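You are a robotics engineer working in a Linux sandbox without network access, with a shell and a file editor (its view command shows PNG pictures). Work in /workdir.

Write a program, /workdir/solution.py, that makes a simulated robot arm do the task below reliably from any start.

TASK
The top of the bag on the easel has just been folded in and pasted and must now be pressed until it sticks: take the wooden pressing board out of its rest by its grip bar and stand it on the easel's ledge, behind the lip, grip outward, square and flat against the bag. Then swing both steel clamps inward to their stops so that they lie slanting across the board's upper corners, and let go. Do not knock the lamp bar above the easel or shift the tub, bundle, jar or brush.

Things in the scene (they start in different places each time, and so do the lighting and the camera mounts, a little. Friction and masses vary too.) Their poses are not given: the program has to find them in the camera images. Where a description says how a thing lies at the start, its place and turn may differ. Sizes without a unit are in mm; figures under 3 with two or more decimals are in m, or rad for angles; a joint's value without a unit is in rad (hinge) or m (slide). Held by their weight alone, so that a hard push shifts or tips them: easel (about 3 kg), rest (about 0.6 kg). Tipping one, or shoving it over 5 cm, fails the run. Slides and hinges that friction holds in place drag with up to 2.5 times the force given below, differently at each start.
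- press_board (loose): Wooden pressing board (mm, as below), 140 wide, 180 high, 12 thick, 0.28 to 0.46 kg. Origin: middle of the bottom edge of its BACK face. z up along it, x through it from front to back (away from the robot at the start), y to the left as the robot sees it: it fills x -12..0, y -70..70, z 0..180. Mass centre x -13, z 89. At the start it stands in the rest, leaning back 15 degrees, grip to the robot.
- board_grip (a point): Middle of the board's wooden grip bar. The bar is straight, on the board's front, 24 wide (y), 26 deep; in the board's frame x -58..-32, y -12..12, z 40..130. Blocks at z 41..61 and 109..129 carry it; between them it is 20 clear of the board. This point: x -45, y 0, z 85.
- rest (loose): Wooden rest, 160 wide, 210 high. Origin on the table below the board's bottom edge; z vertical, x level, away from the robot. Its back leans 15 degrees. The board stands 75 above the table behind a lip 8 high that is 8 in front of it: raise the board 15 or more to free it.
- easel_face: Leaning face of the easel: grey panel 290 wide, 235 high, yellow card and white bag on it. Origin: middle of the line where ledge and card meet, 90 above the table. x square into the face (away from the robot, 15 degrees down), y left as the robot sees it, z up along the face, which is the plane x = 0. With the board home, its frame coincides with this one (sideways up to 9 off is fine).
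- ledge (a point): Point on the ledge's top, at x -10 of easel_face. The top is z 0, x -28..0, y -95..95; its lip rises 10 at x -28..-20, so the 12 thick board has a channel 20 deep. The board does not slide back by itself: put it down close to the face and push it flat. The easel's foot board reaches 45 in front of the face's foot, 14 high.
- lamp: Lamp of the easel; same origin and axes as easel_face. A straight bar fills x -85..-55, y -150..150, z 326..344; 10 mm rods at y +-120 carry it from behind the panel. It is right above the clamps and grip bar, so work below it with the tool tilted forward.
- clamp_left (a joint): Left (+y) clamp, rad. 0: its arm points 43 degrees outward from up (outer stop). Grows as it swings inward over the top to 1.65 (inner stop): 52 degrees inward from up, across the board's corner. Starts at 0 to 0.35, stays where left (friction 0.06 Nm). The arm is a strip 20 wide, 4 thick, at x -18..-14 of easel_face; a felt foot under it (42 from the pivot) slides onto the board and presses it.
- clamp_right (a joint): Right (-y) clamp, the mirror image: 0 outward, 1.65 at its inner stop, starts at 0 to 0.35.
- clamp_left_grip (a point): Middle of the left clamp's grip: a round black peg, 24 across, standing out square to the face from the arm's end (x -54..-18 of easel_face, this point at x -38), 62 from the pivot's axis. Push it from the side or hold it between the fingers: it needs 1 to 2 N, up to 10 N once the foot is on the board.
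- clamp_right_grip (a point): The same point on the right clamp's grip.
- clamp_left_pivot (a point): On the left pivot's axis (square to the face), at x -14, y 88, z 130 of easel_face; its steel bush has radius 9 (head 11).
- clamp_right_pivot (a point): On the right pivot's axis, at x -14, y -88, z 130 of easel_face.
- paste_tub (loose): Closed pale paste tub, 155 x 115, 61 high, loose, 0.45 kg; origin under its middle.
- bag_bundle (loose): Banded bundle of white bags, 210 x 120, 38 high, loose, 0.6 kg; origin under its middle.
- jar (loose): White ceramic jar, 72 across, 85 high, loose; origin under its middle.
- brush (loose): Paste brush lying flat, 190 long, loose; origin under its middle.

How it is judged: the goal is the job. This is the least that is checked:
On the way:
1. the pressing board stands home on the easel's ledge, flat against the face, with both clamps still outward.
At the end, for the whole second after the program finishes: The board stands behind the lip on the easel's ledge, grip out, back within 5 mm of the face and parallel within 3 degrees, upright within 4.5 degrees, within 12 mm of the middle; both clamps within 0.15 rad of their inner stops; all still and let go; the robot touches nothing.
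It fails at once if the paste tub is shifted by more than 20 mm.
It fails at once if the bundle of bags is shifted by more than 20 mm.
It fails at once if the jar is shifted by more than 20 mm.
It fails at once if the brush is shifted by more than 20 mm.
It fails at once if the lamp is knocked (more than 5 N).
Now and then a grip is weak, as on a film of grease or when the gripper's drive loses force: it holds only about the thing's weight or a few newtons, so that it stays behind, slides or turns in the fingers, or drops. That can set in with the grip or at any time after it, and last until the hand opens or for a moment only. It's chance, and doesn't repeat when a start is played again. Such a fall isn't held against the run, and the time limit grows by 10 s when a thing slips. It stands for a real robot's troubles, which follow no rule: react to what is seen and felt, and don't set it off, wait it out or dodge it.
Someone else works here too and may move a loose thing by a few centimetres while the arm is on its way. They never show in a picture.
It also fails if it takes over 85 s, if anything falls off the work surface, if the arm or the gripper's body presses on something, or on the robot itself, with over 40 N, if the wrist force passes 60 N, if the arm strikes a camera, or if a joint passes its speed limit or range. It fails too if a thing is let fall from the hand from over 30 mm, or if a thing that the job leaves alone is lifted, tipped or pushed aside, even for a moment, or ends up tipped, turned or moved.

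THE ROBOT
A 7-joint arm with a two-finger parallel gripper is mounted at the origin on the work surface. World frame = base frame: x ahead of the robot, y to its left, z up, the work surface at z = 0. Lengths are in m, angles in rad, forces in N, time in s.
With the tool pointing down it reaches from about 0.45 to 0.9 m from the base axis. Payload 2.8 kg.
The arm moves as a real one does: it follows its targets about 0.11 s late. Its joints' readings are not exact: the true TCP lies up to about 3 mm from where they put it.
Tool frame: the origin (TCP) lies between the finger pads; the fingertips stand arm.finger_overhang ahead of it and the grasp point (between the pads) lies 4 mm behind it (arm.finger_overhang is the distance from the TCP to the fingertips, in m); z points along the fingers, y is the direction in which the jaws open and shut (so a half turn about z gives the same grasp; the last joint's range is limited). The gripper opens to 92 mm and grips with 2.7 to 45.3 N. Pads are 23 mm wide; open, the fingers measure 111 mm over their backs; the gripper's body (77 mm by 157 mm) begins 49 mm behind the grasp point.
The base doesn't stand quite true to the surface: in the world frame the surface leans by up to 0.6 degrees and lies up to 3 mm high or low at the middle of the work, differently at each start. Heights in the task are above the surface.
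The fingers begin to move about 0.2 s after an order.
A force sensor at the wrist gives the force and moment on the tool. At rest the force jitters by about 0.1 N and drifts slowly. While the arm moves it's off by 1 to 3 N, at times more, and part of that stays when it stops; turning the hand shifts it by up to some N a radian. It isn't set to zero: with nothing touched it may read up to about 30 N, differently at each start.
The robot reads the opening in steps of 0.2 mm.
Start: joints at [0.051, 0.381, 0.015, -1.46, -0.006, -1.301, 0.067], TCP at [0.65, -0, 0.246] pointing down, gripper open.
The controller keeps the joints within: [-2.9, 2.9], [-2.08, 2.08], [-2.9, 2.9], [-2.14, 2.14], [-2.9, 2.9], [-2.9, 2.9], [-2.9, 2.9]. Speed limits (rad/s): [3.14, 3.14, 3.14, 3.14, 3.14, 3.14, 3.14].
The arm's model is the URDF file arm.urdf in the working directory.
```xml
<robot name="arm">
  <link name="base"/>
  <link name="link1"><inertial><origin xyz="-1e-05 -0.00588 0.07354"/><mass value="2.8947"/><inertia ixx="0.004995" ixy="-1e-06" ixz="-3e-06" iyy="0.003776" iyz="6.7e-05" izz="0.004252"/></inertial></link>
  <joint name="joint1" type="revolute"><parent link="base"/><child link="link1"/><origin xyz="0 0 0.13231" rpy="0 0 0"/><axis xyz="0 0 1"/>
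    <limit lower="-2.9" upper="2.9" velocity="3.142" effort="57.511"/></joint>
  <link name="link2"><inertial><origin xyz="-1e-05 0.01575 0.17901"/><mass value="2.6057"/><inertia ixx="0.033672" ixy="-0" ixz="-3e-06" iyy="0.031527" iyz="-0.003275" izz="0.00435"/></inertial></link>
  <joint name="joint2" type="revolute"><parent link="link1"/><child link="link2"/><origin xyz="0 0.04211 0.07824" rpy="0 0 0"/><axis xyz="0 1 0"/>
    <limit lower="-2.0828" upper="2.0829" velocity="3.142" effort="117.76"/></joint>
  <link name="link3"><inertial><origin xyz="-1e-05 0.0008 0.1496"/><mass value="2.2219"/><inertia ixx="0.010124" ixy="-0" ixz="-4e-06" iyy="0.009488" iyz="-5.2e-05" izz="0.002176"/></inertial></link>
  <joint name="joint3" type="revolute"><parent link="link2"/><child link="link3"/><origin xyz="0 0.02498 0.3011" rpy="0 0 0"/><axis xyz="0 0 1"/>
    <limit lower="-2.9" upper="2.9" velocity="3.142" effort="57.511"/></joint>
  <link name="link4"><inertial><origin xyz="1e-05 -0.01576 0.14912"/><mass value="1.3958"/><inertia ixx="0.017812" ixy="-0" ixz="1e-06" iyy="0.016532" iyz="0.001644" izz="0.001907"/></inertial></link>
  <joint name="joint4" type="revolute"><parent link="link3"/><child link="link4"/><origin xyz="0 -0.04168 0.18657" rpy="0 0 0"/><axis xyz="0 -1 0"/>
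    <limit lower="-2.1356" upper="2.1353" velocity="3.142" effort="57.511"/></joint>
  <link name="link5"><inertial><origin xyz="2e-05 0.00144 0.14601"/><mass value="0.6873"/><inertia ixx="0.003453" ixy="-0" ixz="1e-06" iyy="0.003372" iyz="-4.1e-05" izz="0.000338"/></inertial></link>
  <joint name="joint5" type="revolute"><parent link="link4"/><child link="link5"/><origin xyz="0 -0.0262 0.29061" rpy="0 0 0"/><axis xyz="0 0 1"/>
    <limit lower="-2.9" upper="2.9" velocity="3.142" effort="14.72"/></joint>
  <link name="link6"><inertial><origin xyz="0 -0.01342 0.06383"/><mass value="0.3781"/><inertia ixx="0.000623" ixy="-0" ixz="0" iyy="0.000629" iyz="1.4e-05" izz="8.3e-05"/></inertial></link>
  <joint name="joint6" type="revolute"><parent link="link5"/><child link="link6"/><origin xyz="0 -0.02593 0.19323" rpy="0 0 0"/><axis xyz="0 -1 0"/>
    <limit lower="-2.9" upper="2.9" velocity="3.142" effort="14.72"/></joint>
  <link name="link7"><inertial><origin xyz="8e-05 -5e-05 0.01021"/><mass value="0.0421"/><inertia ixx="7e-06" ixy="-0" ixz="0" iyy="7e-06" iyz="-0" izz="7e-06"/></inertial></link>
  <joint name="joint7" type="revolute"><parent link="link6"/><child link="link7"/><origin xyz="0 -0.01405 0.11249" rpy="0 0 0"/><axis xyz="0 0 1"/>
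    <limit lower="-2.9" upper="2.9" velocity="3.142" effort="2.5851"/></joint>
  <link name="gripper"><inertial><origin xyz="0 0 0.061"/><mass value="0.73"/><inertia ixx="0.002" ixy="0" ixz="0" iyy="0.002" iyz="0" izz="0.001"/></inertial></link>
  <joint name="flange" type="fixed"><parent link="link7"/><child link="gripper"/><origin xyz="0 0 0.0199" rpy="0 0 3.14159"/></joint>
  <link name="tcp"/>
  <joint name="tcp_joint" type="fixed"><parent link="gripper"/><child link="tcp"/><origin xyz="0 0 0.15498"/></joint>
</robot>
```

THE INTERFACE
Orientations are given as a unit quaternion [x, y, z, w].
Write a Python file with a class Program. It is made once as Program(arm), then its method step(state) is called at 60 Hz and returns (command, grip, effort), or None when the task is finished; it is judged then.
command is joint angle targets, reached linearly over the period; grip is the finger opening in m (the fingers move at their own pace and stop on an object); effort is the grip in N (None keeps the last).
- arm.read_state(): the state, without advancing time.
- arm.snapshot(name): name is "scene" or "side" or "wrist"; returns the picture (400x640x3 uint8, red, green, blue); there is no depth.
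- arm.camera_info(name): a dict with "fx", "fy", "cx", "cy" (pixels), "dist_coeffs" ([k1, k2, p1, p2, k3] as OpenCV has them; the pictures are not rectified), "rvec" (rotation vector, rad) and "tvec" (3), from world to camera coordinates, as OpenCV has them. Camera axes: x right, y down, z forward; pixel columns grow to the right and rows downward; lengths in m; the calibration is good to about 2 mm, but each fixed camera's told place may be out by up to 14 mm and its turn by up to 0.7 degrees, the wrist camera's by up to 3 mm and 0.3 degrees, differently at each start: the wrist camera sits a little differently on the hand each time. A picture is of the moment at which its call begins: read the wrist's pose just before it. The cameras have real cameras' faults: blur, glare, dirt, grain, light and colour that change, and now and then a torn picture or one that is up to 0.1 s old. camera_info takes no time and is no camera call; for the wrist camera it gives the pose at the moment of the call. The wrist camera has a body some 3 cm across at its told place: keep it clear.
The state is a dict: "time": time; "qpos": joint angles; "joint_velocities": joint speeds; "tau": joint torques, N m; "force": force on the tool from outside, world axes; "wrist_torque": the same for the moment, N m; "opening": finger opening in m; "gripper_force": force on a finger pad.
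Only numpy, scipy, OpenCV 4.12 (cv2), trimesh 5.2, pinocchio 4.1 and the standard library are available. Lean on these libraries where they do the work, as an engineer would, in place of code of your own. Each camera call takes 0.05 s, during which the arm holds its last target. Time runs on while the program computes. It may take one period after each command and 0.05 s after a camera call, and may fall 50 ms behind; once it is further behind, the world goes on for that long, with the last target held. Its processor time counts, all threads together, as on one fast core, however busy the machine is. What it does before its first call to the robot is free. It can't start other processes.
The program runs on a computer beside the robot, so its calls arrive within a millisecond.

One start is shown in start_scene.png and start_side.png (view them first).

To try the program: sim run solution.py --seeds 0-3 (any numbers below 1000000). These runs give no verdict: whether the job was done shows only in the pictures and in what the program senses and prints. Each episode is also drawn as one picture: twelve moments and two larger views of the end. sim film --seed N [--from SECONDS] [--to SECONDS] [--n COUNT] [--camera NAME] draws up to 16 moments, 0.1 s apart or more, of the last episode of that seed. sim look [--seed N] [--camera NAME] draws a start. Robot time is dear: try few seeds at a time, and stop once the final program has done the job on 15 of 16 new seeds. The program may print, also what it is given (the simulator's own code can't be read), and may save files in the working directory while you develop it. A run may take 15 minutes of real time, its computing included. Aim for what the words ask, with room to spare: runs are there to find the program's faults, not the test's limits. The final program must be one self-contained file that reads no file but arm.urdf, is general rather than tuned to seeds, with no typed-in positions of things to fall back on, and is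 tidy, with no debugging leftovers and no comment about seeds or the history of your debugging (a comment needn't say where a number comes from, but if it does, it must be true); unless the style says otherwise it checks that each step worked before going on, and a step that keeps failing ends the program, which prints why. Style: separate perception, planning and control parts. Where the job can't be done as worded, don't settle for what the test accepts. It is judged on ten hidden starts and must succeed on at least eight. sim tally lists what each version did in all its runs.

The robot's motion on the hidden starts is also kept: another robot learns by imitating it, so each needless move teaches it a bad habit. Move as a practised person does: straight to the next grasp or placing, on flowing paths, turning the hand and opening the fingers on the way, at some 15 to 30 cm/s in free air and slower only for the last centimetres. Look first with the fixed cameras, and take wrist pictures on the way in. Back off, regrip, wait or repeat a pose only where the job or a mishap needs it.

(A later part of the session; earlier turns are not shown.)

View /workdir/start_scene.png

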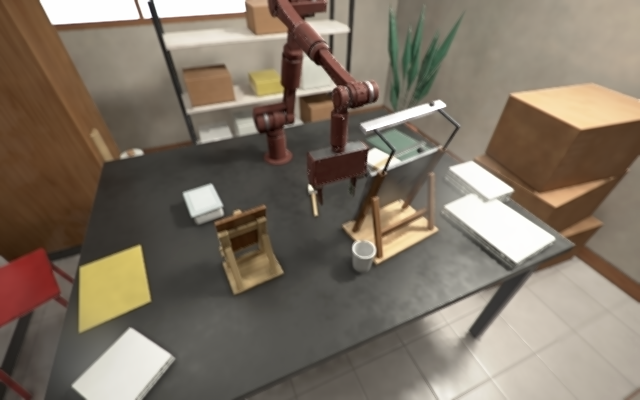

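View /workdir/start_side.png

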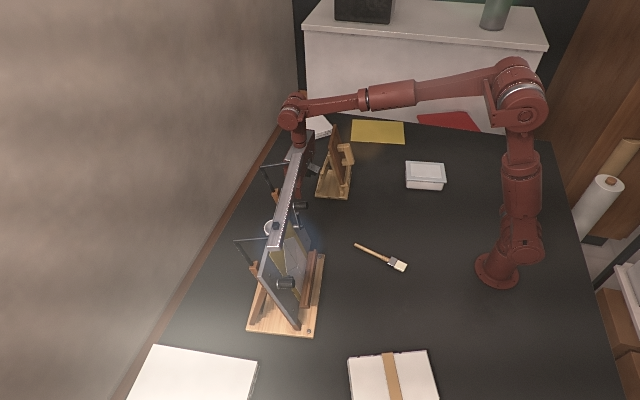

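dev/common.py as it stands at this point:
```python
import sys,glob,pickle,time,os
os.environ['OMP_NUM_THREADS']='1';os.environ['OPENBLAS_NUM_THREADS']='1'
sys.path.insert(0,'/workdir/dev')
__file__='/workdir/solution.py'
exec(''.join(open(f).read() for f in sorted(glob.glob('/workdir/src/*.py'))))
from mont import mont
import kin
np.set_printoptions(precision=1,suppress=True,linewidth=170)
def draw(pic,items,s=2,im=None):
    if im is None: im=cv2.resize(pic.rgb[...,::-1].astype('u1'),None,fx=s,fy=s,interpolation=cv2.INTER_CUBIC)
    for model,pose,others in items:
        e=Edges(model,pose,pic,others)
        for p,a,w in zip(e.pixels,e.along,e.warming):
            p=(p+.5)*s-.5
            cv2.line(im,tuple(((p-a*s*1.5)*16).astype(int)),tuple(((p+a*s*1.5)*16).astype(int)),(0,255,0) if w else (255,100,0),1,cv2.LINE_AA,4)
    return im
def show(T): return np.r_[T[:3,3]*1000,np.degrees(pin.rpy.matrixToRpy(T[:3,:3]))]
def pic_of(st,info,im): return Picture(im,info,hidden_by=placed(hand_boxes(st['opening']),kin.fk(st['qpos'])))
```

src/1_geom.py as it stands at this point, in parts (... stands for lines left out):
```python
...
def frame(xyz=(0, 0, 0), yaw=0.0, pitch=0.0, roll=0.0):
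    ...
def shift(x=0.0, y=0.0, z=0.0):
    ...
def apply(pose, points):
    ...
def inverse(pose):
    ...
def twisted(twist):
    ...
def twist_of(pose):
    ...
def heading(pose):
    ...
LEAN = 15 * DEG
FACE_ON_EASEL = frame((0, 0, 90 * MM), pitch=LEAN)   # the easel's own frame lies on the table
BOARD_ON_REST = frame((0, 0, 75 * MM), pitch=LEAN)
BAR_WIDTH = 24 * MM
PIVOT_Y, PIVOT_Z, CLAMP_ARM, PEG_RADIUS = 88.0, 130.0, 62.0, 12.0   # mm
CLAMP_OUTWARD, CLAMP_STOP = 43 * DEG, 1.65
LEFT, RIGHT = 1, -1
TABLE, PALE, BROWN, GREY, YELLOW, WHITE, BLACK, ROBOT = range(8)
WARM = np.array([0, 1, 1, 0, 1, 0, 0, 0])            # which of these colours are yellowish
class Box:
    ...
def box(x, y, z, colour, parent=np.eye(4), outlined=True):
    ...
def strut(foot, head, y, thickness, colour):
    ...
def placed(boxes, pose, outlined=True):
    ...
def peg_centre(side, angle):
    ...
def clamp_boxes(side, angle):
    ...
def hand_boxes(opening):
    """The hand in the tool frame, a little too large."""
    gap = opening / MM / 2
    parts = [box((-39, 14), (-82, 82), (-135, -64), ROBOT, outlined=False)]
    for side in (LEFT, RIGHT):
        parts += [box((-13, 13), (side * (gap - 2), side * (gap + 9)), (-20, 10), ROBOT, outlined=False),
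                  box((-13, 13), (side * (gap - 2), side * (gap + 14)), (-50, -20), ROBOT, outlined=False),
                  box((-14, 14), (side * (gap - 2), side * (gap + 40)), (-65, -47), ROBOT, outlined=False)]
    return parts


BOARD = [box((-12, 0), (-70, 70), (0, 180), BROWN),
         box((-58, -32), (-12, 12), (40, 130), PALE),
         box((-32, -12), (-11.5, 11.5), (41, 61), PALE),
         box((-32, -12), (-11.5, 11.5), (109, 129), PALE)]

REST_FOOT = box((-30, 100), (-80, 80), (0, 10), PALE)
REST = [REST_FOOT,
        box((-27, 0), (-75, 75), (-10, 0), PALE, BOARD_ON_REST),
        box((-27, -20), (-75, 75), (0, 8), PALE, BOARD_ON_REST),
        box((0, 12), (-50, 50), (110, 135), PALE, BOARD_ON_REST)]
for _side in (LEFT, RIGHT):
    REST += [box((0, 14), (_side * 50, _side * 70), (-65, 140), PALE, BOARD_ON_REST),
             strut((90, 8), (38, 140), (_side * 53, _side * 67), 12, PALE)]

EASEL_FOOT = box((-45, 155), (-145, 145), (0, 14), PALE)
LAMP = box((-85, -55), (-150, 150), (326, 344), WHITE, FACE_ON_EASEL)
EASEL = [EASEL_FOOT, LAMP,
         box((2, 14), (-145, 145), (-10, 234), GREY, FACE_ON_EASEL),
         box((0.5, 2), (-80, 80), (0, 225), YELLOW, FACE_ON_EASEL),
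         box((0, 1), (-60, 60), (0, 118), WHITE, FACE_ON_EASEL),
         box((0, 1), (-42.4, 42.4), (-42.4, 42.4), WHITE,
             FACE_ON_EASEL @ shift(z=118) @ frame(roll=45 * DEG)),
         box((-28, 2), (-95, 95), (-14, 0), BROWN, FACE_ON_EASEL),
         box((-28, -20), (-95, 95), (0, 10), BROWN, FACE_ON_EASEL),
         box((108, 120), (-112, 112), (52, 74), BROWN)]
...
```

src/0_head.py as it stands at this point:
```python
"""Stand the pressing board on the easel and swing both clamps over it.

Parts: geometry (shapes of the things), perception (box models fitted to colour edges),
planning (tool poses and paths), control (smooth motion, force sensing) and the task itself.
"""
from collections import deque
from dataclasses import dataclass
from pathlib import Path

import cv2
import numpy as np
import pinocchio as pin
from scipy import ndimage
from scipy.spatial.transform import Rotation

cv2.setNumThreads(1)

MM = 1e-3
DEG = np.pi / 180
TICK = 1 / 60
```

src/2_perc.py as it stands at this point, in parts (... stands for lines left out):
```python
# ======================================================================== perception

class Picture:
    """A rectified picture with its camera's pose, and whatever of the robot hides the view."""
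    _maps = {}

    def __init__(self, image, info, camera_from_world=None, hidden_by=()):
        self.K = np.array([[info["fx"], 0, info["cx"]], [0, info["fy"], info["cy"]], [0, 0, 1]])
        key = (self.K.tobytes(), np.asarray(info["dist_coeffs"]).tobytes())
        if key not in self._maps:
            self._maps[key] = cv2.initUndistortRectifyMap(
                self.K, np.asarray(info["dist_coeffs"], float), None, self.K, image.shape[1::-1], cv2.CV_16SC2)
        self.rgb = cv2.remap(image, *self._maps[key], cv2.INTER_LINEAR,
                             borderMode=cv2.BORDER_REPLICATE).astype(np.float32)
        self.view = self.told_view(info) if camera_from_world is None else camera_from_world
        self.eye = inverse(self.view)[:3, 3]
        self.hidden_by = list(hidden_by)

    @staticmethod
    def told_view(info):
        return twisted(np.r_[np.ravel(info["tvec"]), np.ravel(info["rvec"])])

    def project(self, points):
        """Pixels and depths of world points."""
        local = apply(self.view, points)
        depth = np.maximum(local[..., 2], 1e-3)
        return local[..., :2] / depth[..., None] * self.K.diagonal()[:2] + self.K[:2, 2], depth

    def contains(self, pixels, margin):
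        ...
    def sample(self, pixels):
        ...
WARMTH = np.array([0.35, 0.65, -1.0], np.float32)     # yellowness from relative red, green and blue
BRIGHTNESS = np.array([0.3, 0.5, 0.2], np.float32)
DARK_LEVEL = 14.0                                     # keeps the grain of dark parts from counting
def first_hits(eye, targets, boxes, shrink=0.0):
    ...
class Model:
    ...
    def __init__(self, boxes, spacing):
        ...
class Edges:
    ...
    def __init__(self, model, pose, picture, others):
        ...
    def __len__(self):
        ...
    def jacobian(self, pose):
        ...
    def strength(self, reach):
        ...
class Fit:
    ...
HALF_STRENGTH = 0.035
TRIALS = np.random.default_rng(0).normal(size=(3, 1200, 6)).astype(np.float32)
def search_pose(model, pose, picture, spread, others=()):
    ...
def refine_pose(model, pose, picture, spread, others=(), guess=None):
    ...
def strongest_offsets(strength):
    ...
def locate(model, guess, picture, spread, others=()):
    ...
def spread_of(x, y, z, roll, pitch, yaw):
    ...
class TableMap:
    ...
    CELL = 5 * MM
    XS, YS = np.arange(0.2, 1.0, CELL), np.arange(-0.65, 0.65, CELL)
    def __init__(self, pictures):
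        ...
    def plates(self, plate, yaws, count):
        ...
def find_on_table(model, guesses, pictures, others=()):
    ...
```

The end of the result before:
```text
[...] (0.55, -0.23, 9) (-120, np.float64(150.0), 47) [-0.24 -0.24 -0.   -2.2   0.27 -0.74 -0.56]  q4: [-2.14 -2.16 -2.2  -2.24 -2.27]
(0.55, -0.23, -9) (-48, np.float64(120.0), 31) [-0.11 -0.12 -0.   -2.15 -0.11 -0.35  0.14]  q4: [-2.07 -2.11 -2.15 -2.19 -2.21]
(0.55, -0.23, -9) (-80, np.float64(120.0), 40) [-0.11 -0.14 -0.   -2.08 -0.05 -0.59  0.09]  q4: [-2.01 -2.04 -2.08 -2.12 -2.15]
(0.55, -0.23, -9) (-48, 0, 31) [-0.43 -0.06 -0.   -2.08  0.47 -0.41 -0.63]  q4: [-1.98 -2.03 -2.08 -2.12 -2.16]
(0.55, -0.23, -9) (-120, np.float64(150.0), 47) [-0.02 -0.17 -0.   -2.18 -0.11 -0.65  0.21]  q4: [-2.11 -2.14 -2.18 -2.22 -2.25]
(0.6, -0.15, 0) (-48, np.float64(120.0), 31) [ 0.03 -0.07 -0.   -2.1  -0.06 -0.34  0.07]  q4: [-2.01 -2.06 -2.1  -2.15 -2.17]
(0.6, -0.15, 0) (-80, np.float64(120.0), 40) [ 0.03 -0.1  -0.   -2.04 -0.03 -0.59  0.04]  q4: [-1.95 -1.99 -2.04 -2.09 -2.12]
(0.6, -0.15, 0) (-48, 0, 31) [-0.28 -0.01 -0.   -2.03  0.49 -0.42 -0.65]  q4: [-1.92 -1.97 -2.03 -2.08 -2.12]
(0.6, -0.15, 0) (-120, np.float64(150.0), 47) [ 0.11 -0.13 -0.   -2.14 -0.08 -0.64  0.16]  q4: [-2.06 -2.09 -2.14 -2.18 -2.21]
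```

```bash
cd /workdir; python3 - <<'E'
s=open('src/1_geom.py').read()
s=s.replace("box((108, 120), (-112, 112), (52, 74), BROWN)","box((108, 120), (-112, 112), (62, 86), BROWN)").replace("(-10, 234)","(-11, 233)")
s=s.replace("EASEL_FOOT = box((-45, 155)","EASEL_FOOT = box((-46, 154)").replace("REST_FOOT = box((-30, 100)","REST_FOOT = box((-31, 100)")
open('src/1_geom.py','w').write(s)
s=open('src/0_head.py').read()
s=s.replace("from scipy.spatial.transform import Rotation\n","from scipy.interpolate import BSpline\n").replace("from pathlib","from itertools import product\nfrom pathlib")
open('src/0_head.py','w').write(s)
E
cat >> src/2_perc.py <<'E'
class Track:
    """The pose of a standing thing, agreed on by its latest sightings from the wrist."""
    FLOOR = spread_of(0.8, 0.8, 1.0, 0.3, 0.3, 0.3)
    AGREE = spread_of(2.5, 2.5, 4.0, 1.5, 1.5, 1.2)

    def __init__(self, pose):
        self.pose = pose
        self.sightings = deque(maxlen=6)
        self.confirmed = False

    def add(self, fit, speed):
        """Take in a fit; one made at speed counts less, as its picture may be a moment old."""
        sigma = np.sqrt(fit.sigma ** 2 + self.FLOOR ** 2 + np.r_[[0.008 * speed] * 3, 0, 0, 0] ** 2)
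        self.sightings.append((fit.pose, sigma))
        twists = np.array([twist_of(inverse(self.pose) @ pose) for pose, _ in self.sightings])
        sigmas = np.array([s for _, s in self.sightings])
        slack = np.sqrt(self.AGREE ** 2 + sigmas[:, None] ** 2 + sigmas[None] ** 2)
        agree = (np.abs(twists[:, None] - twists[None]) < slack).all(-1)
        recency = 0.75 ** np.arange(len(twists))[::-1]
        latest_pair = len(twists) > 1 and agree[-1, -2]
        leader = -1 if latest_pair else np.argmax(agree @ recency)
        weights = (agree[leader] * recency)[:, None] / sigmas ** 2
        self.pose = self.pose @ twisted((weights * twists).sum(0) / weights.sum(0))
        self.confirmed = bool(agree[leader, -1] and agree[leader].sum() > 1)

    def miss(self):
        self.confirmed = False


def clamp_angle(picture, face, side):
    """The angle at which a clamp's black peg best fits the picture, or None if it can't be made out."""
    angles = np.arange(-0.1, CLAMP_STOP + 0.15, 0.02)
    centres = np.stack([np.full_like(angles, -54), *peg_centre(side, angles)], 1) * MM
    around = np.linspace(0, 2 * np.pi, 24, endpoint=False)
    radial = np.stack([0 * around, np.cos(around), np.sin(around)], 1)
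    sight = apply(inverse(face), picture.eye) - centres
    far_side = sight @ radial.T < 0
    rim = centres[:, None] + PEG_RADIUS * MM * radial
    flank = np.cross(sight, [1, 0, 0])
    flank /= np.linalg.norm(flank, axis=1, keepdims=True)
    depths = np.linspace(3, 31, 6)[:, None] * MM * [1, 0, 0]
    points = np.concatenate([rim] + [centres[:, None] + s * PEG_RADIUS * MM * flank[:, None] + depths
                                     for s in (1, -1)], 1)
    outward = np.concatenate([np.broadcast_to(radial, rim.shape)]
                             + [np.repeat(s * flank[:, None], len(depths), 1) for s in (1, -1)], 1)
    usable = np.concatenate([far_side, np.ones((len(angles), 2 * len(depths)), bool)], 1)
    world = apply(face, points)
    usable &= picture.contains(picture.project(world)[0], 8)
    usable &= first_hits(picture.eye, world.reshape(-1, 3), picture.hidden_by)[1].reshape(usable.shape) > 1
    inside, outside = (picture.sample(picture.project(apply(face, points + d * MM * outward))[0]) @ BRIGHTNESS
                       for d in (-2, 2))
    contrast = np.tanh(4 * (outside - inside) / (outside + inside + DARK_LEVEL))
    score = ndimage.gaussian_filter1d((contrast * usable).sum(1) / (usable.sum(1) + 4), 1.0)
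    return angles[score.argmax()] if score.max() > 0.25 else None


GRIP_ON_BOARD = shift(-45, 0, 92)                     # where the fingers hold the bar
RESTING_BOARD = placed(BOARD, BOARD_ON_REST)


class Vision:
    """Takes the pictures and keeps what is known of where things are."""
    GOOD_SUPPORT, ENOUGH_EDGES = 0.45, 22

    def __init__(self, arm, kinematics):
        self.arm, self.kinematics = arm, kinematics
        self.far_easel, self.far_rest = Model(EASEL, 0.022), Model(REST + RESTING_BOARD, 0.016)
        self.near_easel, self.near_rest = Model(EASEL, 0.012), Model(REST + RESTING_BOARD, 0.009)
        self.standing_board = Model(RESTING_BOARD, 0.006)
        self.gripped_board = Model(placed(BOARD, inverse(GRIP_ON_BOARD)), 0.005)
        self.easel = self.rest = self.board = None
        self.clamps = {LEFT: 0.17, RIGHT: 0.17}

    @property
    def face(self):
        return self.easel.pose @ FACE_ON_EASEL

    def easel_boxes(self):
        clamps = sum((clamp_boxes(side, angle) for side, angle in self.clamps.items()), [])
        return placed(EASEL, self.easel.pose) + placed(clamps, self.face)

    def take(self, camera):
        state, info = self.arm.read_state(), self.arm.camera_info(camera)
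        tool = self.kinematics.tool(state["qpos"])
        picture = Picture(self.arm.snapshot(camera), info, placed(hand_boxes(state["opening"]), tool))
        picture.tool, picture.speed = tool, self.kinematics.speed(state["qpos"], state["joint_velocities"])
        return picture

    def good(self, fit):
        return fit.support > self.GOOD_SUPPORT and fit.count > self.ENOUGH_EDGES

    def survey(self):
        """Find the easel and the rest with the fixed cameras; False if either wasn't found."""
        pictures = [self.take("scene"), self.take("side")]
        table, yaws = TableMap(pictures), np.arange(-40, 41, 8) * DEG
        easel = find_on_table(self.far_easel, table.plates(EASEL_FOOT, yaws, 4), pictures)
        beside = [guess for guess in table.plates(REST_FOOT, yaws, 40)
                  if np.linalg.norm(guess[:2, 3] - easel.pose[:2, 3]) > EASEL_FOOT.half[1] + REST_FOOT.half[1]]
        rest = find_on_table(self.far_rest, beside[:6], pictures, placed(EASEL, easel.pose))
        self.easel, self.rest, self.board = Track(easel.pose), rest.pose, Track(rest.pose)
        return min(easel.support, rest.support) > 0.38

    def see_easel(self, picture, board=None):
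        """Update the easel and its clamps from a wrist picture; board: its pose, if it may be in the way."""
        clamps = sum((clamp_boxes(side, angle) for side, angle in self.clamps.items()), [])
        others = placed(clamps, self.face) + (placed(BOARD, board) if board is not None else [])
        wide = len(self.easel.sightings) < 2
        for across, turn in ((14, 3),) if wide else ((5, 1.2), (20, 4)):
            fit = locate(self.near_easel, self.easel.pose, picture,
                         spread_of(across, across, 3, 0.35, 0.35, turn), others)
            if self.good(fit):
                self.easel.add(fit, picture.speed)
                return True
        self.easel.miss()
        return False

    def see_resting_board(self, picture):
        """Update the rest and the board in it from a wrist picture."""
        for across, turn in ((10, 3), (28, 7)):
            rough = locate(self.near_rest, self.board.pose, picture, spread_of(across, across, 3, 0.3, 0.3, turn))
            fit = locate(self.standing_board, rough.pose, picture, spread_of(4, 5, 3, 0.4, 0.6, 1.5),
                         placed(REST, rough.pose))
            if self.good(fit):
                self.board.add(fit, picture.speed)
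                self.rest = self.board.pose
                return True
        self.board.miss()
        return False

    def see_held_board(self, picture, hold):
        """The board's pose in the tool frame, searched for near hold; None if it isn't seen."""
        guess = picture.tool @ hold @ GRIP_ON_BOARD
        for spread in (spread_of(2, 2, 3, 0.7, 2, 0.7), spread_of(5, 2, 14, 1, 12, 1)):
            fit = locate(self.gripped_board, guess, picture, spread)
            if self.good(fit):
                return inverse(picture.tool) @ fit.pose @ inverse(GRIP_ON_BOARD)
        return None

    def see_board_on_easel(self, picture):
        """The board's pose relative to the easel's face; None if it isn't seen near there."""
        fit = locate(self.gripped_board, self.face @ GRIP_ON_BOARD, picture,
                     spread_of(4, 5, 4, 1.5, 2.5, 1.5), self.easel_boxes())
        return inverse(self.face) @ fit.pose @ inverse(GRIP_ON_BOARD) if self.good(fit) else None


E
python3 - <<'E'
s=open('/workdir/src/2_perc.py').read()
s=s.replace("camera_from_world=None, hidden_by=()","hidden_by=()").replace("self.told_view(info) if camera_from_world is None else camera_from_world",'twisted(np.r_[np.ravel(info["tvec"]), np.ravel(info["rvec"])])')
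a=s.index("    @staticmethod\n    def told_view");b=s.index("    def project(")
s=s[:a]+s[b:]
open('/workdir/src/2_perc.py','w').write(s)
E
cat > src/3_plan.py <<'E'
# ======================================================================== planning

POINT_DOWN = np.diag([1.0, -1.0, -1.0, 1.0])
GRIP_TILT = 50 * DEG          # of the fingers below the board's normal; flatter is beyond the elbow's range
APPROACH_OPENING, CLAMP_OPENING = 0.064, 0.058
TURN_RADIUS = 0.22            # m of path that one radian of turning counts for


def tool_at(x, y, z, tilt, skew=0.0):
    """Tool pose with the grasp point at (x, y, z) mm and the fingers tilted down from the x axis."""
    return shift(x, y, z) @ frame(yaw=skew, pitch=tilt - np.pi / 2) @ POINT_DOWN @ shift(z=4)


GRASP = GRIP_ON_BOARD @ tool_at(0, 0, 0, GRIP_TILT)    # the tool in the board's frame


def to_vector(tool):
    """(x, y, z, roll, pitch, yaw) of a tool pose; the angles are zero when it points down."""
    return np.r_[tool[:3, 3], pin.rpy.matrixToRpy((tool @ POINT_DOWN)[:3, :3])]


def to_pose(vector):
    return frame(vector[:3], vector[5], vector[4], vector[3]) @ POINT_DOWN


class Curve:
    """A smooth path from the first tool pose to the last, drawn towards those between."""

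    def __init__(self, poses):
        control = np.array([to_vector(pose) for pose in poses])
        control[:, 3:] = np.unwrap(control[:, 3:], axis=0)
        degree = min(3, len(control) - 1)
        knots = np.r_[[0] * degree, np.linspace(0, 1, len(control) - degree + 1), [1] * degree]
        self._spline = BSpline(knots, control, degree)
        self._u = np.linspace(0, 1, 300)
        steps = np.diff(self._spline(self._u), axis=0) * np.r_[1, 1, 1, [TURN_RADIUS] * 3]
        self._distance = np.r_[0, np.cumsum(np.linalg.norm(steps, axis=1) + 1e-9)]
        self.length = self._distance[-1]

    def at(self, share):
        return self._spline(np.interp(share * self.length, self._distance, self._u))

    def poses(self, count):
        return np.array([to_pose(v) for v in self.at(np.linspace(0, 1, count))])


def grid(*axes):
    return np.array(list(product(*axes)), float)


def hand_balls(opening):
    """Balls (x, y, z, radius) in the tool frame that cover the hand, its camera and the wrist."""
    finger = opening / MM / 2 + 5
    return MM * np.vstack([grid((-6, 6), (-finger, finger), (2, -14, -30, -46), (7,)),
                           grid((-20, 20), (-60, -30, 0, 30, 60), (-72, -100, -128), (21,)),
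                           grid((0,), (0,), (-170, -210, -250, -290), (40,)),
                           [(76, -18.5, -135.5, 20)]])


BOARD_BALLS = MM * np.vstack([grid((-6,), (-64, 64), np.linspace(6, 174, 12), (7,)),
                              grid((-6,), (-38, -13, 13, 38), (6, 60, 120, 150, 174), (7,))])


def held_balls(hold):
    return np.vstack([hand_balls(BAR_WIDTH), np.c_[apply(hold, BOARD_BALLS[:, :3]), BOARD_BALLS[:, 3]]])


def clearances(tools, balls, boxes):
    """The least gap between the balls and the boxes or the table, for each tool pose."""
    points = np.float32(tools[:, :3, :3] @ balls[:, :3].T + tools[:, :3, 3:]).transpose(1, 0, 2).reshape(3, -1)
    gaps = points[2]
    for b in boxes:
        local = np.float32(b.pose[:3, :3].T) @ (points - np.float32(b.pose[:3, 3:]))
        excess = np.abs(local) - np.float32(b.half[:, None])
        gaps = np.minimum(gaps, np.sqrt((np.maximum(excess, 0) ** 2).sum(0)) + np.minimum(excess.max(0), 0))
    return (gaps.reshape(len(tools), -1) - balls[:, 3]).min(1)


def elbow_room(tools):
    """How much farther the wrist is from the shoulder than the elbow's range needs it to be."""
    wrists = tools[..., :3, 3] - 0.287 * tools[..., :3, 2]
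    return np.linalg.norm(wrists - [0, 0, 0.21], axis=-1) - 0.478


def best_curve(candidates, balls, boxes, margin):
    """Of several control polygons, the curve that is short, keeps its distance and stays in easy reach."""
    def cost(curve):
        tools = curve.poses(26)
        crowding = np.maximum(margin - clearances(tools, balls, boxes), 0)
        cramping = np.maximum(-elbow_room(tools), 0)
        return curve.length + 2500 * np.mean(crowding ** 2) + 60 * np.max(cramping) ** 2
    return min((Curve(poses) for poses in candidates), key=cost)


def moved(pose, x=0.0, y=0.0, z=0.0):
    """The pose shifted along the world's axes, in mm."""
    return shift(x, y, z) @ pose


def standoff(board):
    """Where the tool is, on its line of approach, when it commits to the grasp."""
    return board @ GRASP @ shift(z=-60)


def plan_approach(start, board, boxes):
    """Out from between the stands and round to the front of the grip bar."""
    goal = standoff(board)
    leaving = to_pose(np.r_[start[:3, 3], 0.55 * to_vector(start)[3:] + 0.45 * to_vector(goal)[3:]])
    candidates = [[start, moved(leaving, x=-back, z=up), goal @ shift(z=-lead), goal]
                  for back, up, lead in product((70, 120, 170), (5, 45, 85), (35, 70))]
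    return best_curve(candidates, hand_balls(0.092), boxes, 0.035)


SET_DOWN_TILT = -1.5 * DEG    # the bottom edge goes in first; the board then settles back by its weight


def board_at(face, x, y, z):
    return face @ shift(x, y, z) @ frame(pitch=SET_DOWN_TILT)


def gate(face):
    """Where the board is, before the easel and above its lip, when it commits to going in."""
    return board_at(face, -38, 0, 25)


def plan_carry(board, hold, face, boxes):
    """From just above the rest, past the near clamp's peg, to the gate."""
    side = np.sign(apply(inverse(face), board[:3, 3])[1])
    candidates = [[board, board @ shift(-45 - back / 2, 0, 8 + up / 3),
                   board_at(face, -80 - back, side * 215, 35 + up),
                   board_at(face, -85 - back, side * 45, 32 + 0.7 * up),
                   board_at(face, -70, 0, 28 + up / 6), gate(face)]
                  for back, up in product((0, 20, 45), (0, 35, 70, 100))]
    return best_curve([[pose @ inverse(hold) for pose in poses] for poses in candidates],
                      held_balls(hold), boxes, 0.025)


class ClampPlan:
    """Tool poses for pushing a peg round with the pad of the outer finger, the camera short of the lamp."""
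    DEPTH, CLEAR = -48, -80   # x of the grasp point when pushing, and when passing in front of a peg
    POSTURES = ((31, 0), (33, 0), (33, 8), (34, 15))   # (tilt, skew) in degrees, best first

    def __init__(self, face, side):
        self.face, self.side = face, side
        outward = -np.sign(apply(inverse(face), np.zeros(3))[1])
        for tilt, skew in self.POSTURES:
            self.tilt, self.skew = tilt * DEG, -outward * skew * DEG
            if elbow_room(np.array([self.pushing(a) for a in (0, 0.8, CLAMP_STOP)])).min() > -0.022:
                break

    def pushing(self, angle, gap=0.0, x=DEPTH):
        """The pad touches the peg at this angle, or stands off it by gap mm.

        The pad rises a little faster than the peg on the way up, so that its friction helps."""
        y, z = peg_centre(self.side, angle)
        y += self.side * (PEG_RADIUS + gap - CLAMP_OPENING / MM / 2)
        z += np.interp(angle, (0, CLAMP_OUTWARD, CLAMP_STOP), (-8, 1, -1))
        steeper = 0.3 * DEG * (self.DEPTH - x)
        return self.face @ tool_at(x, y, z, self.tilt + steeper, self.skew)

    def before(self, angle):
        return self.pushing(angle, 10, self.CLEAR)

    def beside(self, angle):
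        return self.pushing(angle, 9)

    def arc(self, start, stop):
        return [self.pushing(angle) for angle in np.linspace(start, stop, 2 + int(abs(stop - start) / 0.12))]


E
cat > src/4_ctrl.py <<'E'
# ======================================================================== control

class Kinematics:
    ELBOW_EASE = -2.06        # beyond this the arm swings its elbow round to make room

    def __init__(self):
        urdf = Path("arm.urdf") if Path("arm.urdf").exists() else Path(__file__).with_name("arm.urdf")
        self.model = pin.buildModelFromUrdf(str(urdf))
        self.data = self.model.createData()
        self.tcp = self.model.getFrameId("tcp")
        self.limits = self.model.upperPositionLimit - 0.012

    def tool(self, q):
        pin.framesForwardKinematics(self.model, self.data, q)
        return self.data.oMf[self.tcp].homogeneous.copy()

    def jacobian(self, q):
        return pin.computeFrameJacobian(self.model, self.data, q, self.tcp, pin.LOCAL_WORLD_ALIGNED)

    def speed(self, q, rates):
        return float(np.linalg.norm(self.jacobian(q)[:3] @ rates))

    def solve(self, target, q, swing):
        """Joint angles near q that put the tool at the target with joint 3 at the given swing."""
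        q = q + (swing - q[2]) * np.array([-1, 0, 1, 0, 0, 0, 0])
        weights = np.array([1, 1, 1, 0.15, 0.15, 0.15])
        for _ in range(3):
            tool = self.tool(q)
            error = weights * np.r_[target[:3, 3] - tool[:3, 3], pin.log3(target[:3, :3] @ tool[:3, :3].T)]
            free = np.arange(7) != 2
            for _ in range(2):
                jacobian = weights[:, None] * self.jacobian(q) * free
                step = np.linalg.solve(jacobian.T @ jacobian + 2e-5 * np.eye(7), jacobian.T @ error)
                blocked = np.abs(q + step) > self.limits
                if not blocked.any():
                    break
                free &= ~blocked
            q = np.clip(q + step, -self.limits, self.limits)
        return q


def ease(t, duration, ramp):
    """Share of a move done at time t: speed rises smoothly over ramp, holds, and falls likewise."""
    def run_up(time):
        u = np.clip(time / ramp, 0, 1)
        return ramp * (u ** 3 - u ** 4 / 2) + max(time - ramp, 0)
    return (run_up(t) - run_up(t - duration + ramp)) / (duration - ramp)


@dataclass
class Stroke:
    curve: Curve
    start: float
    duration: float
    ramp: float

    def offset(self, time):
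        share = ease(min(time - self.start, self.duration), self.duration, self.ramp)
        return self.curve.at(share) - self.curve.at(0.0)


class Robot:
    """Moves the tool along a sum of smooth strokes, which may overlap, and senses force."""
    JOINT_STEP = 2.2 * TICK
    SWING_PER_METRE, SWING_RATE = 22.0, 1.1

    def __init__(self, kinematics, state):
        self.kinematics = kinematics
        self.q = np.array(state["qpos"])
        self.base = to_vector(kinematics.tool(self.q))
        self.strokes = []
        self.end = self.sent = state["time"]
        self.opening, self.effort = state["opening"], 20.0
        self.swing_speed = 0.0
        self.forces = deque(maxlen=8)
        self.observe(state)
        self.zero_force()

    def observe(self, state):
        self.state, self.time = state, state["time"]
        self.tool = self.kinematics.tool(state["qpos"])
        self.forces.append(np.array(state["force"]))

    def zero_force(self):
        self.force_zero = np.mean(self.forces, 0)

    @property
    def force(self):
        return np.mean(list(self.forces)[-2:], 0) - self.force_zero

    @property
    def remaining(self):
        return self.end - self.time

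    def target(self, time):
        return self.base + sum(stroke.offset(time) for stroke in self.strokes)

    @property
    def goal(self):
        return to_pose(self.target(np.inf))

    def follow(self, curve, speed, overlap=0.0, ramp=0.45):
        """Queue a curve that begins at the present goal, up to overlap seconds before that is reached."""
        ramp = min(ramp, max(np.sqrt(curve.length / 0.7), 0.15))
        start = max(self.time, self.end - overlap)
        duration = max(curve.length / speed, ramp) + ramp
        self.strokes.append(Stroke(curve, start, duration, ramp))
        self.end = max(self.end, start + duration)

    def go(self, poses, speed, overlap=0.0):
        self.follow(Curve([self.goal, *poses]), speed, overlap)

    def retarget(self, goal):
        """Bend the motion under way so that it ends at another goal."""
        curve = Curve([self.goal, goal])
        duration = max(min(self.remaining, 0.7), 2 * np.sqrt(curve.length / 0.5), 0.15)
        self.strokes.append(Stroke(curve, self.time, duration, duration / 2))
        self.end = max(self.end, self.time + duration)

    def halt(self, yielding=0.0):
        """Drop all strokes; yielding is the share of the arm's lag that is taken back as well."""
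        target = self.target(self.time)
        self.base = target + yielding * (to_vector(self.tool) - target)
        self.strokes, self.end = [], self.time

    def grip(self, opening, effort=None):
        self.opening, self.effort = opening, effort or self.effort

    def command(self, now):
        for stroke in [s for s in self.strokes if s.start + s.duration < now]:
            self.base = self.base + stroke.offset(np.inf)
        self.strokes = [s for s in self.strokes if s.start + s.duration >= now]
        elapsed = float(np.clip(now - self.sent, TICK, 6 * TICK))
        self.sent = now
        q = self.kinematics.solve(to_pose(self.target(now + TICK)), self.q, self._swing(now, elapsed))
        step = q - self.q
        self.q = self.q + step / max(1.0, np.abs(step).max() / (self.JOINT_STEP * min(elapsed / TICK, 2.5)))
        return self.q, self.opening, self.effort

    def _swing(self, now, elapsed):
        """Turn the upper arm, ahead of need, so that the shoulder stands off from a wrist that comes close."""
        ahead = np.array([to_pose(self.target(now + lead)) for lead in (0, 0.4, 0.8, 1.2)])
        wanted = -np.clip(self.SWING_PER_METRE * (0.014 - elbow_room(ahead).min()), 0, 1.3)
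        wanted = min(wanted, self.q[2])
        rate = np.clip(2.5 * (wanted - self.q[2]), -self.SWING_RATE, self.SWING_RATE)
        self.swing_speed += (rate - self.swing_speed) * min(elapsed / 0.12, 1)
        return self.q[2] + self.swing_speed * elapsed


E
cat > src/5_task.py <<'E'
# ======================================================================== task

class Failure(Exception):
    """A step could not be done."""


class Program:
    FAST, STEADY, SLOW, CREEP = 0.26, 0.12, 0.06, 0.025     # m/s
    GRIP_EFFORT = 45.0
    LOOK_PERIOD = 0.3

    def __init__(self, arm):
        self.arm = arm
        self.kinematics = Kinematics()
        self.vision = Vision(arm, self.kinematics)
        self.robot = None
        self.hold = None          # the board in the tool frame
        self.last_look = -np.inf
        self.routine = self.job()

    def step(self, state):
        if self.robot is None:
            self.robot = Robot(self.kinematics, state)
        self.robot.observe(state)
        try:
            next(self.routine)
        except StopIteration:
            return None
        except Failure as failure:
            print(f"Stopped at {self.robot.time:.1f} s: {failure}")
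            return None
        return self.robot.command(self.arm.read_state()["time"])

    def note(self, text):
        print(f"{self.robot.time:5.1f} s  {text}")

    def wait(self, seconds):
        until = self.robot.time + seconds
        while self.robot.time < until:
            yield

    def move(self, until=0.0, stop=lambda: False):
        while self.robot.remaining > until:
            if stop():
                self.robot.halt(0.7)
                return True
            yield
        return False

    def look_due(self):
        return self.robot.time - self.last_look > self.LOOK_PERIOD

    def look(self):
        self.last_look = self.robot.time
        return self.vision.take("wrist")

    def job(self):
        robot, vision = self.robot, self.vision
        if not vision.survey():
            raise Failure("not found")
        vision.see_easel(self.look())
        yield
        yield from self.approach()
        yield from self.grasp()
        yield from self.carry()
        yield from self.set_down()
        yield from self.clamps()

    def approach(self):
        robot, vision = self.robot, self.vision
        boxes = vision.easel_boxes() + placed(REST + RESTING_BOARD, vision.rest)
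        curve = plan_approach(robot.goal, vision.board.pose @ BOARD_ON_REST, boxes)
        yield
        robot.follow(curve, self.FAST)
        self.last_look = robot.time + 0.2
        while robot.remaining > 0.35 or not vision.board.confirmed:
            if robot.remaining < -2: raise Failure("board not seen")
            if robot.remaining < 1.0:
                robot.grip(APPROACH_OPENING)
            if self.look_due():
                picture = self.look()
                if vision.see_resting_board(picture):
                    robot.retarget(standoff(vision.board.pose @ BOARD_ON_REST))
                if robot.remaining > 0.7:
                    vision.see_easel(picture)
            yield
        robot.go([vision.board.pose @ BOARD_ON_REST @ GRASP], self.STEADY, 0.4)
        while robot.remaining > 0.12:
            if self.look_due() and robot.remaining > 0.3:
                if vision.see_resting_board(self.look()):
                    robot.retarget(vision.board.pose @ BOARD_ON_REST @ GRASP)
            yield

    def grasp(self):
        robot, vision = self.robot, self.vision
        self.note("close")
        robot.grip(0.0, self.GRIP_EFFORT)
        until = robot.time + 1.5
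        while robot.state["gripper_force"] < 25 and robot.time < until:
            yield
        self.note(f"closed {robot.state['opening']}")
        self.hold = vision.see_held_board(self.look(), inverse(GRASP))
        board = robot.tool @ self.hold
        self.curve = plan_carry(board @ shift(z=28), self.hold, vision.face, vision.easel_boxes() + placed(REST, vision.rest))
        yield
        robot.go([board @ shift(-1, 0, 28) @ inverse(self.hold)], self.STEADY)
        yield from self.move(0.1)

    def carry(self):
        robot, vision = self.robot, self.vision
        robot.follow(self.curve, self.FAST, 0.2)
        while robot.remaining > 0.3 or not vision.easel.confirmed:
            if robot.remaining < -2: raise Failure("easel not seen")
            if self.look_due():
                picture = self.look()
                hold = vision.see_held_board(picture, self.hold)
                if hold is None: self.note("hold not seen")
                else: self.hold = hold
                if vision.see_easel(picture, picture.tool @ self.hold):
                    robot.retarget(gate(vision.face) @ inverse(self.hold))
            yield

    def set_down(self):
        robot, vision = self.robot, self.vision
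        face, release = vision.face, inverse(self.hold)
        self.note("in")
        robot.go([board_at(face, *p) @ release for p in ((-3, 0, 24), (-3, 0, 16), (-3, 0, 6))], self.SLOW, 0.35)
        robot.go([board_at(face, -3, 0, -6) @ release], self.CREEP, 0.25)
        yield from self.move(0.9)
        robot.zero_force()
        hit = yield from self.move(-0.15, lambda: robot.force @ face[:3, 2] > 6)
        self.note(f"down {hit} {twist_of(inverse(face) @ robot.tool @ self.hold)[:3] / MM}")
        robot.go([face @ shift(x=9) @ inverse(face) @ robot.goal], self.CREEP)
        hit = yield from self.move(-0.15, lambda: robot.force @ face[:3, 0] < -7)
        self.note(f"flat {hit} {twist_of(inverse(face) @ robot.tool @ self.hold)[:3] / MM}")
        robot.grip(CLAMP_OPENING, 20)
        while robot.state["opening"] < 0.034:
            yield

    def clamps(self):
        robot, vision = self.robot, self.vision
        bias = apply(self.hold, GRIP_ON_BOARD[:3, 3])[1]
        face = vision.face @ shift(y=bias / MM)
        leave = [robot.goal @ shift(z=-50)]
        for side in (LEFT, RIGHT):
            plan = ClampPlan(face, side)
            angle = vision.clamps[side]
            robot.go(leave + [plan.before(angle + 0.6), plan.before(angle)], self.FAST * 0.8)
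            while robot.remaining > 0.3:
                if self.look_due():
                    picture = self.look()
                    seen = clamp_angle(picture, vision.face, side)
                    on = vision.see_board_on_easel(picture)
                    self.note(f"clamp {side} {seen} other {clamp_angle(picture, vision.face, -side)} board {None if on is None else twist_of(on) * np.r_[[1e3] * 3, [57] * 3]}")
                yield
            robot.go([plan.beside(0.1)], self.STEADY, 0.3)
            robot.go(plan.arc(0.1, 1.45), 0.1, 0.15)
            robot.go(plan.arc(1.45, CLAMP_STOP + 0.08), self.CREEP, 0.3)
            yield from self.move(2.2)
            robot.zero_force()
            hit = yield from self.move(-0.15, lambda: side * robot.force @ face[:3, 1] > 14)
            self.note(f"swung {hit} {apply(inverse(face), robot.tool[:3, 3]) / MM} {apply(inverse(face), plan.pushing(CLAMP_STOP)[:3, 3]) / MM}")
            leave = [plan.pushing(CLAMP_STOP, 8), plan.pushing(CLAMP_STOP, 10, -90)]
        robot.go(leave + [plan.pushing(CLAMP_STOP, 10, -110)], self.STEADY)
        yield from self.move(-0.1)
        picture = self.look()
        self.note(f"{clamp_angle(picture, vision.face, 1)} {clamp_angle(picture, vision.face, -1)}")
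E
cat > dev/build.sh <<'E'
cd /workdir; cat src/*.py > solution.py; cat src/*.py dev/logger.py > dev/logged.py
E
cat > dev/logger.py <<'E'


import pickle as _pk, time as _t
np.set_printoptions(precision=1,suppress=True,linewidth=170)
_P=Program
class _Arm:
    def __init__(s,arm,log): s.a=arm;s.log=log;s.finger_overhang=arm.finger_overhang
    def read_state(s): return s.a.read_state()
    def camera_info(s,c): return s.a.camera_info(c)
    def snapshot(s,c):
        st=s.a.read_state();i=s.a.camera_info(c);im=s.a.snapshot(c);s.log['pics'].append((c,st,i,im));return im
_locate=locate
_LOG={'pics':[],'ticks':[],'fits':[],'notes':[]}
def locate(model,guess,picture,spread,others=()):
    f=_locate(model,guess,picture,spread,others);_LOG['fits'].append((len(_LOG['pics'])-1,getattr(model,'name','?'),guess,f.pose,f.support,f.count,f.sigma));return f
class Program(_P):
    def __init__(s,arm):
        for v in _LOG.values():v.clear()
        super().__init__(_Arm(arm,_LOG))
        for k,v in vars(s.vision).items():
            if isinstance(v,Model):v.name=k
    def note(s,t):
        _LOG['notes'].append((s.robot.time,t));super().note(t)
    def step(s,st):
        r=None
        try:
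            r=super().step(st);return r
        finally:
            _LOG['ticks'].append((st,r))
            if r is None or len(_LOG['ticks'])%600==0 and False:
                _LOG['face']=s.vision.face;n=f'/workdir/data/run_{_t.time():.2f}.pkl';_pk.dump(_LOG,open(n,'wb'));print(n)
E
sh dev/build.sh
cat > dev/offline.py <<'E'
from common import *
# kinematic dry run of the planned paths for the saved layouts
L=[(583,255,10,604,-216,9),(554,244,-8,570,-161,1),(601,-225,1,600,131,-10),(552,-232,9,608,228,2),(589,-265,0,624,104,11),(552,243,7,632,-179,2),(654,-162,-8,548,151,16),(642,-194,-9,694,158,-8),(654,162,8,548,-151,-16),(545,240,-10,690,-160,10)]
K=Kinematics()
for l in L:
    E=frame((l[0]*MM,l[1]*MM,0),l[2]*DEG);R=frame((l[3]*MM,l[4]*MM,0),l[5]*DEG);F=E@FACE_ON_EASEL;B=R@BOARD_ON_REST
    st=dict(qpos=kin.Q0,time=0,opening=.092,force=np.zeros(3));r=Robot(K,st)
    eb=placed(EASEL,E)+placed(clamp_boxes(1,.17)+clamp_boxes(-1,.17),F);hold=inverse(GRASP)
    def run(name,balls,boxes,sl=slice(None)):
        Q=[];T=[];err=0;t0=r.time
        while r.remaining>0:
            q=r.command(r.time)[0];r.observe(dict(st,qpos=q,time=r.time+TICK));Q.append(q);T.append(r.tool);err=max(err,np.linalg.norm(r.tool[:3,3]-r.target(r.time)[:3]))
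        Q=np.array(Q);c=clearances(np.array(T),balls,boxes)*1000
        print('  %-8s %.1fs q4 %.2f q3 %.2f qd %.2f err %.1f room %.0f clear'%(name,r.time-t0,Q[:,3].min(),Q[:,2].min(),np.abs(np.diff(Q,axis=0)).max()*60,err*1000,elbow_room(np.array(T)).min()*1000),np.array([x.min() for x in np.array_split(c,8)]).round(), 'zmax %.0f'%(1000*np.array(T)[:,2,3].max()))
    print(l);bx=eb+placed(REST+RESTING_BOARD,R);t=time.time()
    r.follow(plan_approach(r.goal,B,bx),.26);t=time.time()-t;run('app%d'%(t*1e3),hand_balls(.092),bx)
    r.go([B@GRASP],.12);r.go([B@shift(z=28)@GRASP],.12);run('grasp',hand_balls(.06),eb)
    bx=eb+placed(REST,R);t=time.time();r.follow(plan_carry(B@shift(z=28),hold,F,bx),.26);t=time.time()-t;run('carry%d'%(t*1e3),held_balls(hold),bx)
    r.go([F@GRASP],.03);run('set',hand_balls(.024),eb)
    leave=[r.goal@shift(z=-50)]
    for s in(1,-1):
        p=ClampPlan(F,s);r.go(leave+[p.before(.77),p.before(.17)],.2);r.go([p.beside(.1)],.12,.3);r.go(p.arc(.1,1.45),.1,.15);r.go(p.arc(1.45,1.7),.025,.3)
        run('cl %d %d'%(p.tilt/DEG+.5,round(p.skew/DEG)),hand_balls(.058),placed([LAMP],E));leave=[p.pushing(1.65,8),p.pushing(1.65,10,-90)]
E
python3 dev/offline.py
```

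```text
(583, 255, 10, 604, -216, 9)
  app16    1.6s q4 -1.85 q3 0.00 qd 1.01 err 0.0 room 96 clear [43. 44. 37. 32. 41. 39. 39. 36.] zmax 262
  grasp    1.2s q4 -1.87 q3 -0.00 qd 0.22 err 0.0 room 91 clear [211. 195. 178. 164. 161. 161. 167. 184.] zmax 226
  carry11  2.4s q4 -2.09 q3 -0.03 qd 0.93 err 0.0 room 12 clear [-1. 21. 35. 36. 31. 29. 25. 17.] zmax 239
  set      1.8s q4 -2.00 q3 -0.03 qd 0.07 err 0.0 room 58 clear [49. 44. 40. 36. 33. 30. 29. 29.] zmax 220
  cl 31 0  3.3s q4 -2.08 q3 -0.03 qd 0.94 err 0.0 room 41 clear [36. 17. 20. 22. 17. 17. 18. 23.] zmax 286
  cl 31 0  3.4s q4 -2.10 q3 -0.03 qd 1.37 err 0.0 room 19 clear [25. 26. 24. 22. 17. 17. 17. 23.] zmax 286
(554, 244, -8, 570, -161, 1)
  app14    1.5s q4 -2.01 q3 0.00 qd 0.81 err 0.0 room 39 clear [16. 16. 28. 35. 52. 47. 38. 36.] zmax 294
  grasp    1.2s q4 -2.02 q3 -0.00 qd 0.25 err 0.0 room 33 clear [184. 182. 178. 164. 161. 161. 167. 177.] zmax 226
  carry11  2.5s q4 -2.11 q3 -0.34 qd 1.35 err 0.0 room -2 clear [-1. 24. 67. 27. 29. 40. 28. 17.] zmax 300
  set      1.8s q4 -1.97 q3 -0.34 qd 0.06 err 0.0 room 57 clear [49. 44. 40. 36. 33. 30. 29. 29.] zmax 220
  cl 31 0  3.3s q4 -2.02 q3 -0.34 qd 0.71 err 0.0 room 50 clear [36. 17. 20. 22. 17. 17. 18. 23.] zmax 286
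  cl 33 0  3.4s q4 -2.12 q3 -0.53 qd 1.07 err 1.2 room -5 clear [25. 22. 19. 13. 12. 12. 12. 17.] zmax 286
(601, -225, 1, 600, 131, -10)
  app15    1.4s q4 -1.99 q3 0.00 qd 1.17 err 0.0 room 64 clear [-2. -1.  6. 28. 45. 38. 37. 36.] zmax 286
  grasp    1.2s q4 -2.01 q3 -0.00 qd 0.25 err 0.0 room 58 clear [151. 147. 145. 145. 145. 143. 139. 139.] zmax 226
  carry11  2.1s q4 -2.09 q3 -0.22 qd 1.20 err 0.0 room 3 clear [-1. 17. 36. 22. 25. 27. 25. 17.] zmax 239
  set      1.8s q4 -1.89 q3 -0.22 qd 0.06 err 0.0 room 71 clear [49. 44. 40. 36. 33. 30. 29. 29.] zmax 220
  cl 31 0  3.3s q4 -2.03 q3 -0.22 qd 0.58 err 0.0 room 14 clear [36. 17. 20. 22. 17. 17. 18. 23.] zmax 286
  cl 31 0  3.4s q4 -1.94 q3 -0.22 qd 0.97 err 0.0 room 40 clear [25. 26. 24. 22. 17. 17. 17. 23.] zmax 286
(552, -232, 9, 608, 228, 2)
  app15    1.6s q4 -1.92 q3 0.00 qd 0.79 err 0.0 room 90 clear [ 8.  9. 26. 59. 51. 35. 34. 36.] zmax 286
  grasp    1.2s q4 -1.93 q3 -0.00 qd 0.25 err 0.0 room 87 clear [211. 195. 178. 164. 161. 161. 167. 184.] zmax 226
  carry11  2.7s q4 -2.09 q3 -0.30 qd 1.14 err 0.0 room -0 clear [-1. 30. 86. 24. 21. 41. 28. 17.] zmax 300
  set      1.8s q4 -1.92 q3 -0.30 qd 0.06 err 0.0 room 51 clear [49. 44. 40. 36. 33. 30. 29. 29.] zmax 220
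  cl 33 0  3.3s q4 -2.04 q3 -0.64 qd 0.82 err 0.0 room -16 clear [35. 14. 16. 17. 12. 12. 13. 17.] zmax 285
  cl 31 0  3.4s q4 -1.91 q3 -0.64 qd 0.96 err 0.0 room 27 clear [20. 21. 24. 22. 17. 17. 18. 23.] zmax 286
(589, -265, 0, 624, 104, 11)
  app15    1.2s q4 -1.96 q3 0.00 qd 0.90 err 0.0 room 66 clear [ 4. 10. 34. 36. 42. 40. 37. 36.] zmax 251
  grasp    1.2s q4 -1.97 q3 -0.00 qd 0.27 err 0.0 room 63 clear [132. 132. 132. 133. 132. 132. 132. 133.] zmax 226
  carry11  2.2s q4 -2.08 q3 -0.42 qd 1.04 err 0.0 room -6 clear [-1. 21. 47. 28. 37. 39. 29. 17.] zmax 244
  set      1.8s q4 -1.84 q3 -0.42 qd 0.07 err 0.0 room 79 clear [49. 44. 40. 36. 33. 30. 29. 29.] zmax 220
  cl 31 0  3.3s q4 -1.99 q3 -0.42 qd 0.72 err 0.0 room 16 clear [36. 17. 20. 22. 17. 17. 18. 23.] zmax 286
  cl 31 0  3.4s q4 -1.89 q3 -0.42 qd 1.03 err 0.0 room 47 clear [25. 26. 24. 22. 17. 17. 17. 23.] zmax 286
(552, 243, 7, 632, -179, 2)
  app15    1.4s q4 -1.87 q3 0.00 qd 0.81 err 0.0 room 96 clear [26. 28. 39. 54. 40. 34. 35. 36.] zmax 268
  grasp    1.2s q4 -1.87 q3 -0.00 qd 0.24 err 0.0 room 93 clear [200. 195. 178. 164. 161. 161. 167. 184.] zmax 226
  carry10  2.4s q4 -2.10 q3 -0.15 qd 0.90 err 0.0 room 7 clear [-1. 22. 60. 17. 17. 27. 24. 17.] zmax 267
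  set      1.8s q4 -2.05 q3 -0.15 qd 0.07 err 0.0 room 33 clear [49. 44. 40. 36. 33. 30. 29. 29.] zmax 220
  cl 31 0  3.3s q4 -2.12 q3 -0.15 qd 0.90 err 0.0 room 17 clear [36. 17. 20. 22. 17. 17. 18. 23.] zmax 286
  cl 31 0  3.4s q4 -2.12 q3 -0.58 qd 1.34 err 0.2 room -12 clear [25. 26. 24. 21. 17. 17. 17. 23.] zmax 286
(654, -162, -8, 548, 151, 16)
  app15    1.5s q4 -2.09 q3 -0.06 qd 0.74 err 0.0 room 11 clear [-8.  1. 29. 41. 48. 40. 38. 36.] zmax 268
  grasp    1.2s q4 -2.09 q3 -0.18 qd 0.28 err 0.0 room 5 clear [163. 158. 154. 152. 151. 150. 145. 144.] zmax 226
  carry11  2.0s q4 -2.09 q3 -0.20 qd 0.92 err 0.0 room 3 clear [-1. 15. 26. 22. 32. 43. 27. 17.] zmax 250
  set      1.8s q4 -1.87 q3 -0.20 qd 0.07 err 0.0 room 86 clear [49. 44. 40. 36. 33. 30. 29. 29.] zmax 220
  cl 31 0  3.3s q4 -1.96 q3 -0.20 qd 0.67 err 0.0 room 59 clear [36. 17. 20. 22. 17. 17. 18. 23.] zmax 286
  cl 31 0  3.4s q4 -1.94 q3 -0.20 qd 0.91 err 0.0 room 59 clear [25. 26. 24. 22. 17. 17. 17. 23.] zmax 286
(642, -194, -9, 694, 158, -8)
  app14    1.4s q4 -1.78 q3 0.00 qd 0.86 err 0.0 room 140 clear [-4.  3. 30. 65. 56. 40. 37. 36.] zmax 268
  grasp    1.2s q4 -1.78 q3 -0.00 qd 0.24 err 0.0 room 146 clear [139. 136. 136. 136. 136. 135. 133. 132.] zmax 226
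  carry11  2.0s q4 -2.00 q3 -0.00 qd 0.85 err 0.0 room 51 clear [-1. 18. 34. 21. 25. 27. 25. 17.] zmax 239
  set      1.8s q4 -1.91 q3 -0.00 qd 0.07 err 0.0 room 84 clear [49. 44. 40. 36. 33. 30. 29. 29.] zmax 220
  cl 31 0  3.3s q4 -2.00 q3 -0.00 qd 0.65 err 0.0 room 57 clear [36. 17. 20. 22. 17. 17. 18. 23.] zmax 286
  cl 31 0  3.4s q4 -1.97 q3 -0.00 qd 0.91 err 0.0 room 57 clear [25. 26. 24. 22. 17. 17. 17. 23.] zmax 286
(654, 162, 8, 548, -151, -16)
  app16    1.5s q4 -2.09 q3 -0.06 qd 0.82 err 0.0 room 11 clear [-8.  2. 19. 36. 37. 36. 36. 36.] zmax 251
  grasp    1.2s q4 -2.09 q3 -0.18 qd 0.28 err 0.0 room 5 clear [163. 158. 154. 152. 151. 150. 145. 144.] zmax 226
  carry12  2.0s q4 -2.09 q3 -0.20 qd 0.80 err 0.0 room 3 clear [-1. 15. 26. 22. 32. 43. 27. 17.] zmax 250
  set      1.8s q4 -1.89 q3 -0.20 qd 0.07 err 0.0 room 86 clear [49. 44. 40. 36. 33. 30. 29. 29.] zmax 220
  cl 31 0  3.3s q4 -1.97 q3 -0.20 qd 0.93 err 0.0 room 64 clear [36. 17. 20. 22. 17. 17. 18. 23.] zmax 286
  cl 31 0  3.4s q4 -1.98 q3 -0.20 qd 1.09 err 0.0 room 59 clear [25. 26. 24. 22. 17. 17. 17. 23.] zmax 286
(545, 240, -10, 690, -160, 10)
  app16    1.4s q4 -1.73 q3 0.00 qd 0.88 err 0.0 room 147 clear [17. 17. 26. 55. 53. 39. 37. 36.] zmax 286
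  grasp    1.2s q4 -1.73 q3 -0.00 qd 0.23 err 0.0 room 145 clear [177. 177. 177. 164. 161. 161. 167. 177.] zmax 226
  carry13  2.9s q4 -2.12 q3 -0.42 qd 1.49 err 0.0 room -6 clear [-1. 35. 70. 19. 19. 59. 30. 17.] zmax 306
  set      1.8s q4 -1.97 q3 -0.42 qd 0.07 err 0.0 room 52 clear [49. 44. 40. 36. 33. 30. 29. 29.] zmax 220
  cl 31 0  3.3s q4 -2.01 q3 -0.42 qd 0.68 err 0.0 room 47 clear [36. 17. 20. 22. 17. 17. 18. 23.] zmax 286
  cl 33 0  3.4s q4 -2.12 q3 -0.69 qd 1.05 err 1.7 room -11 clear [25. 22. 19. 12. 12. 12. 12. 17.] zmax 286
```

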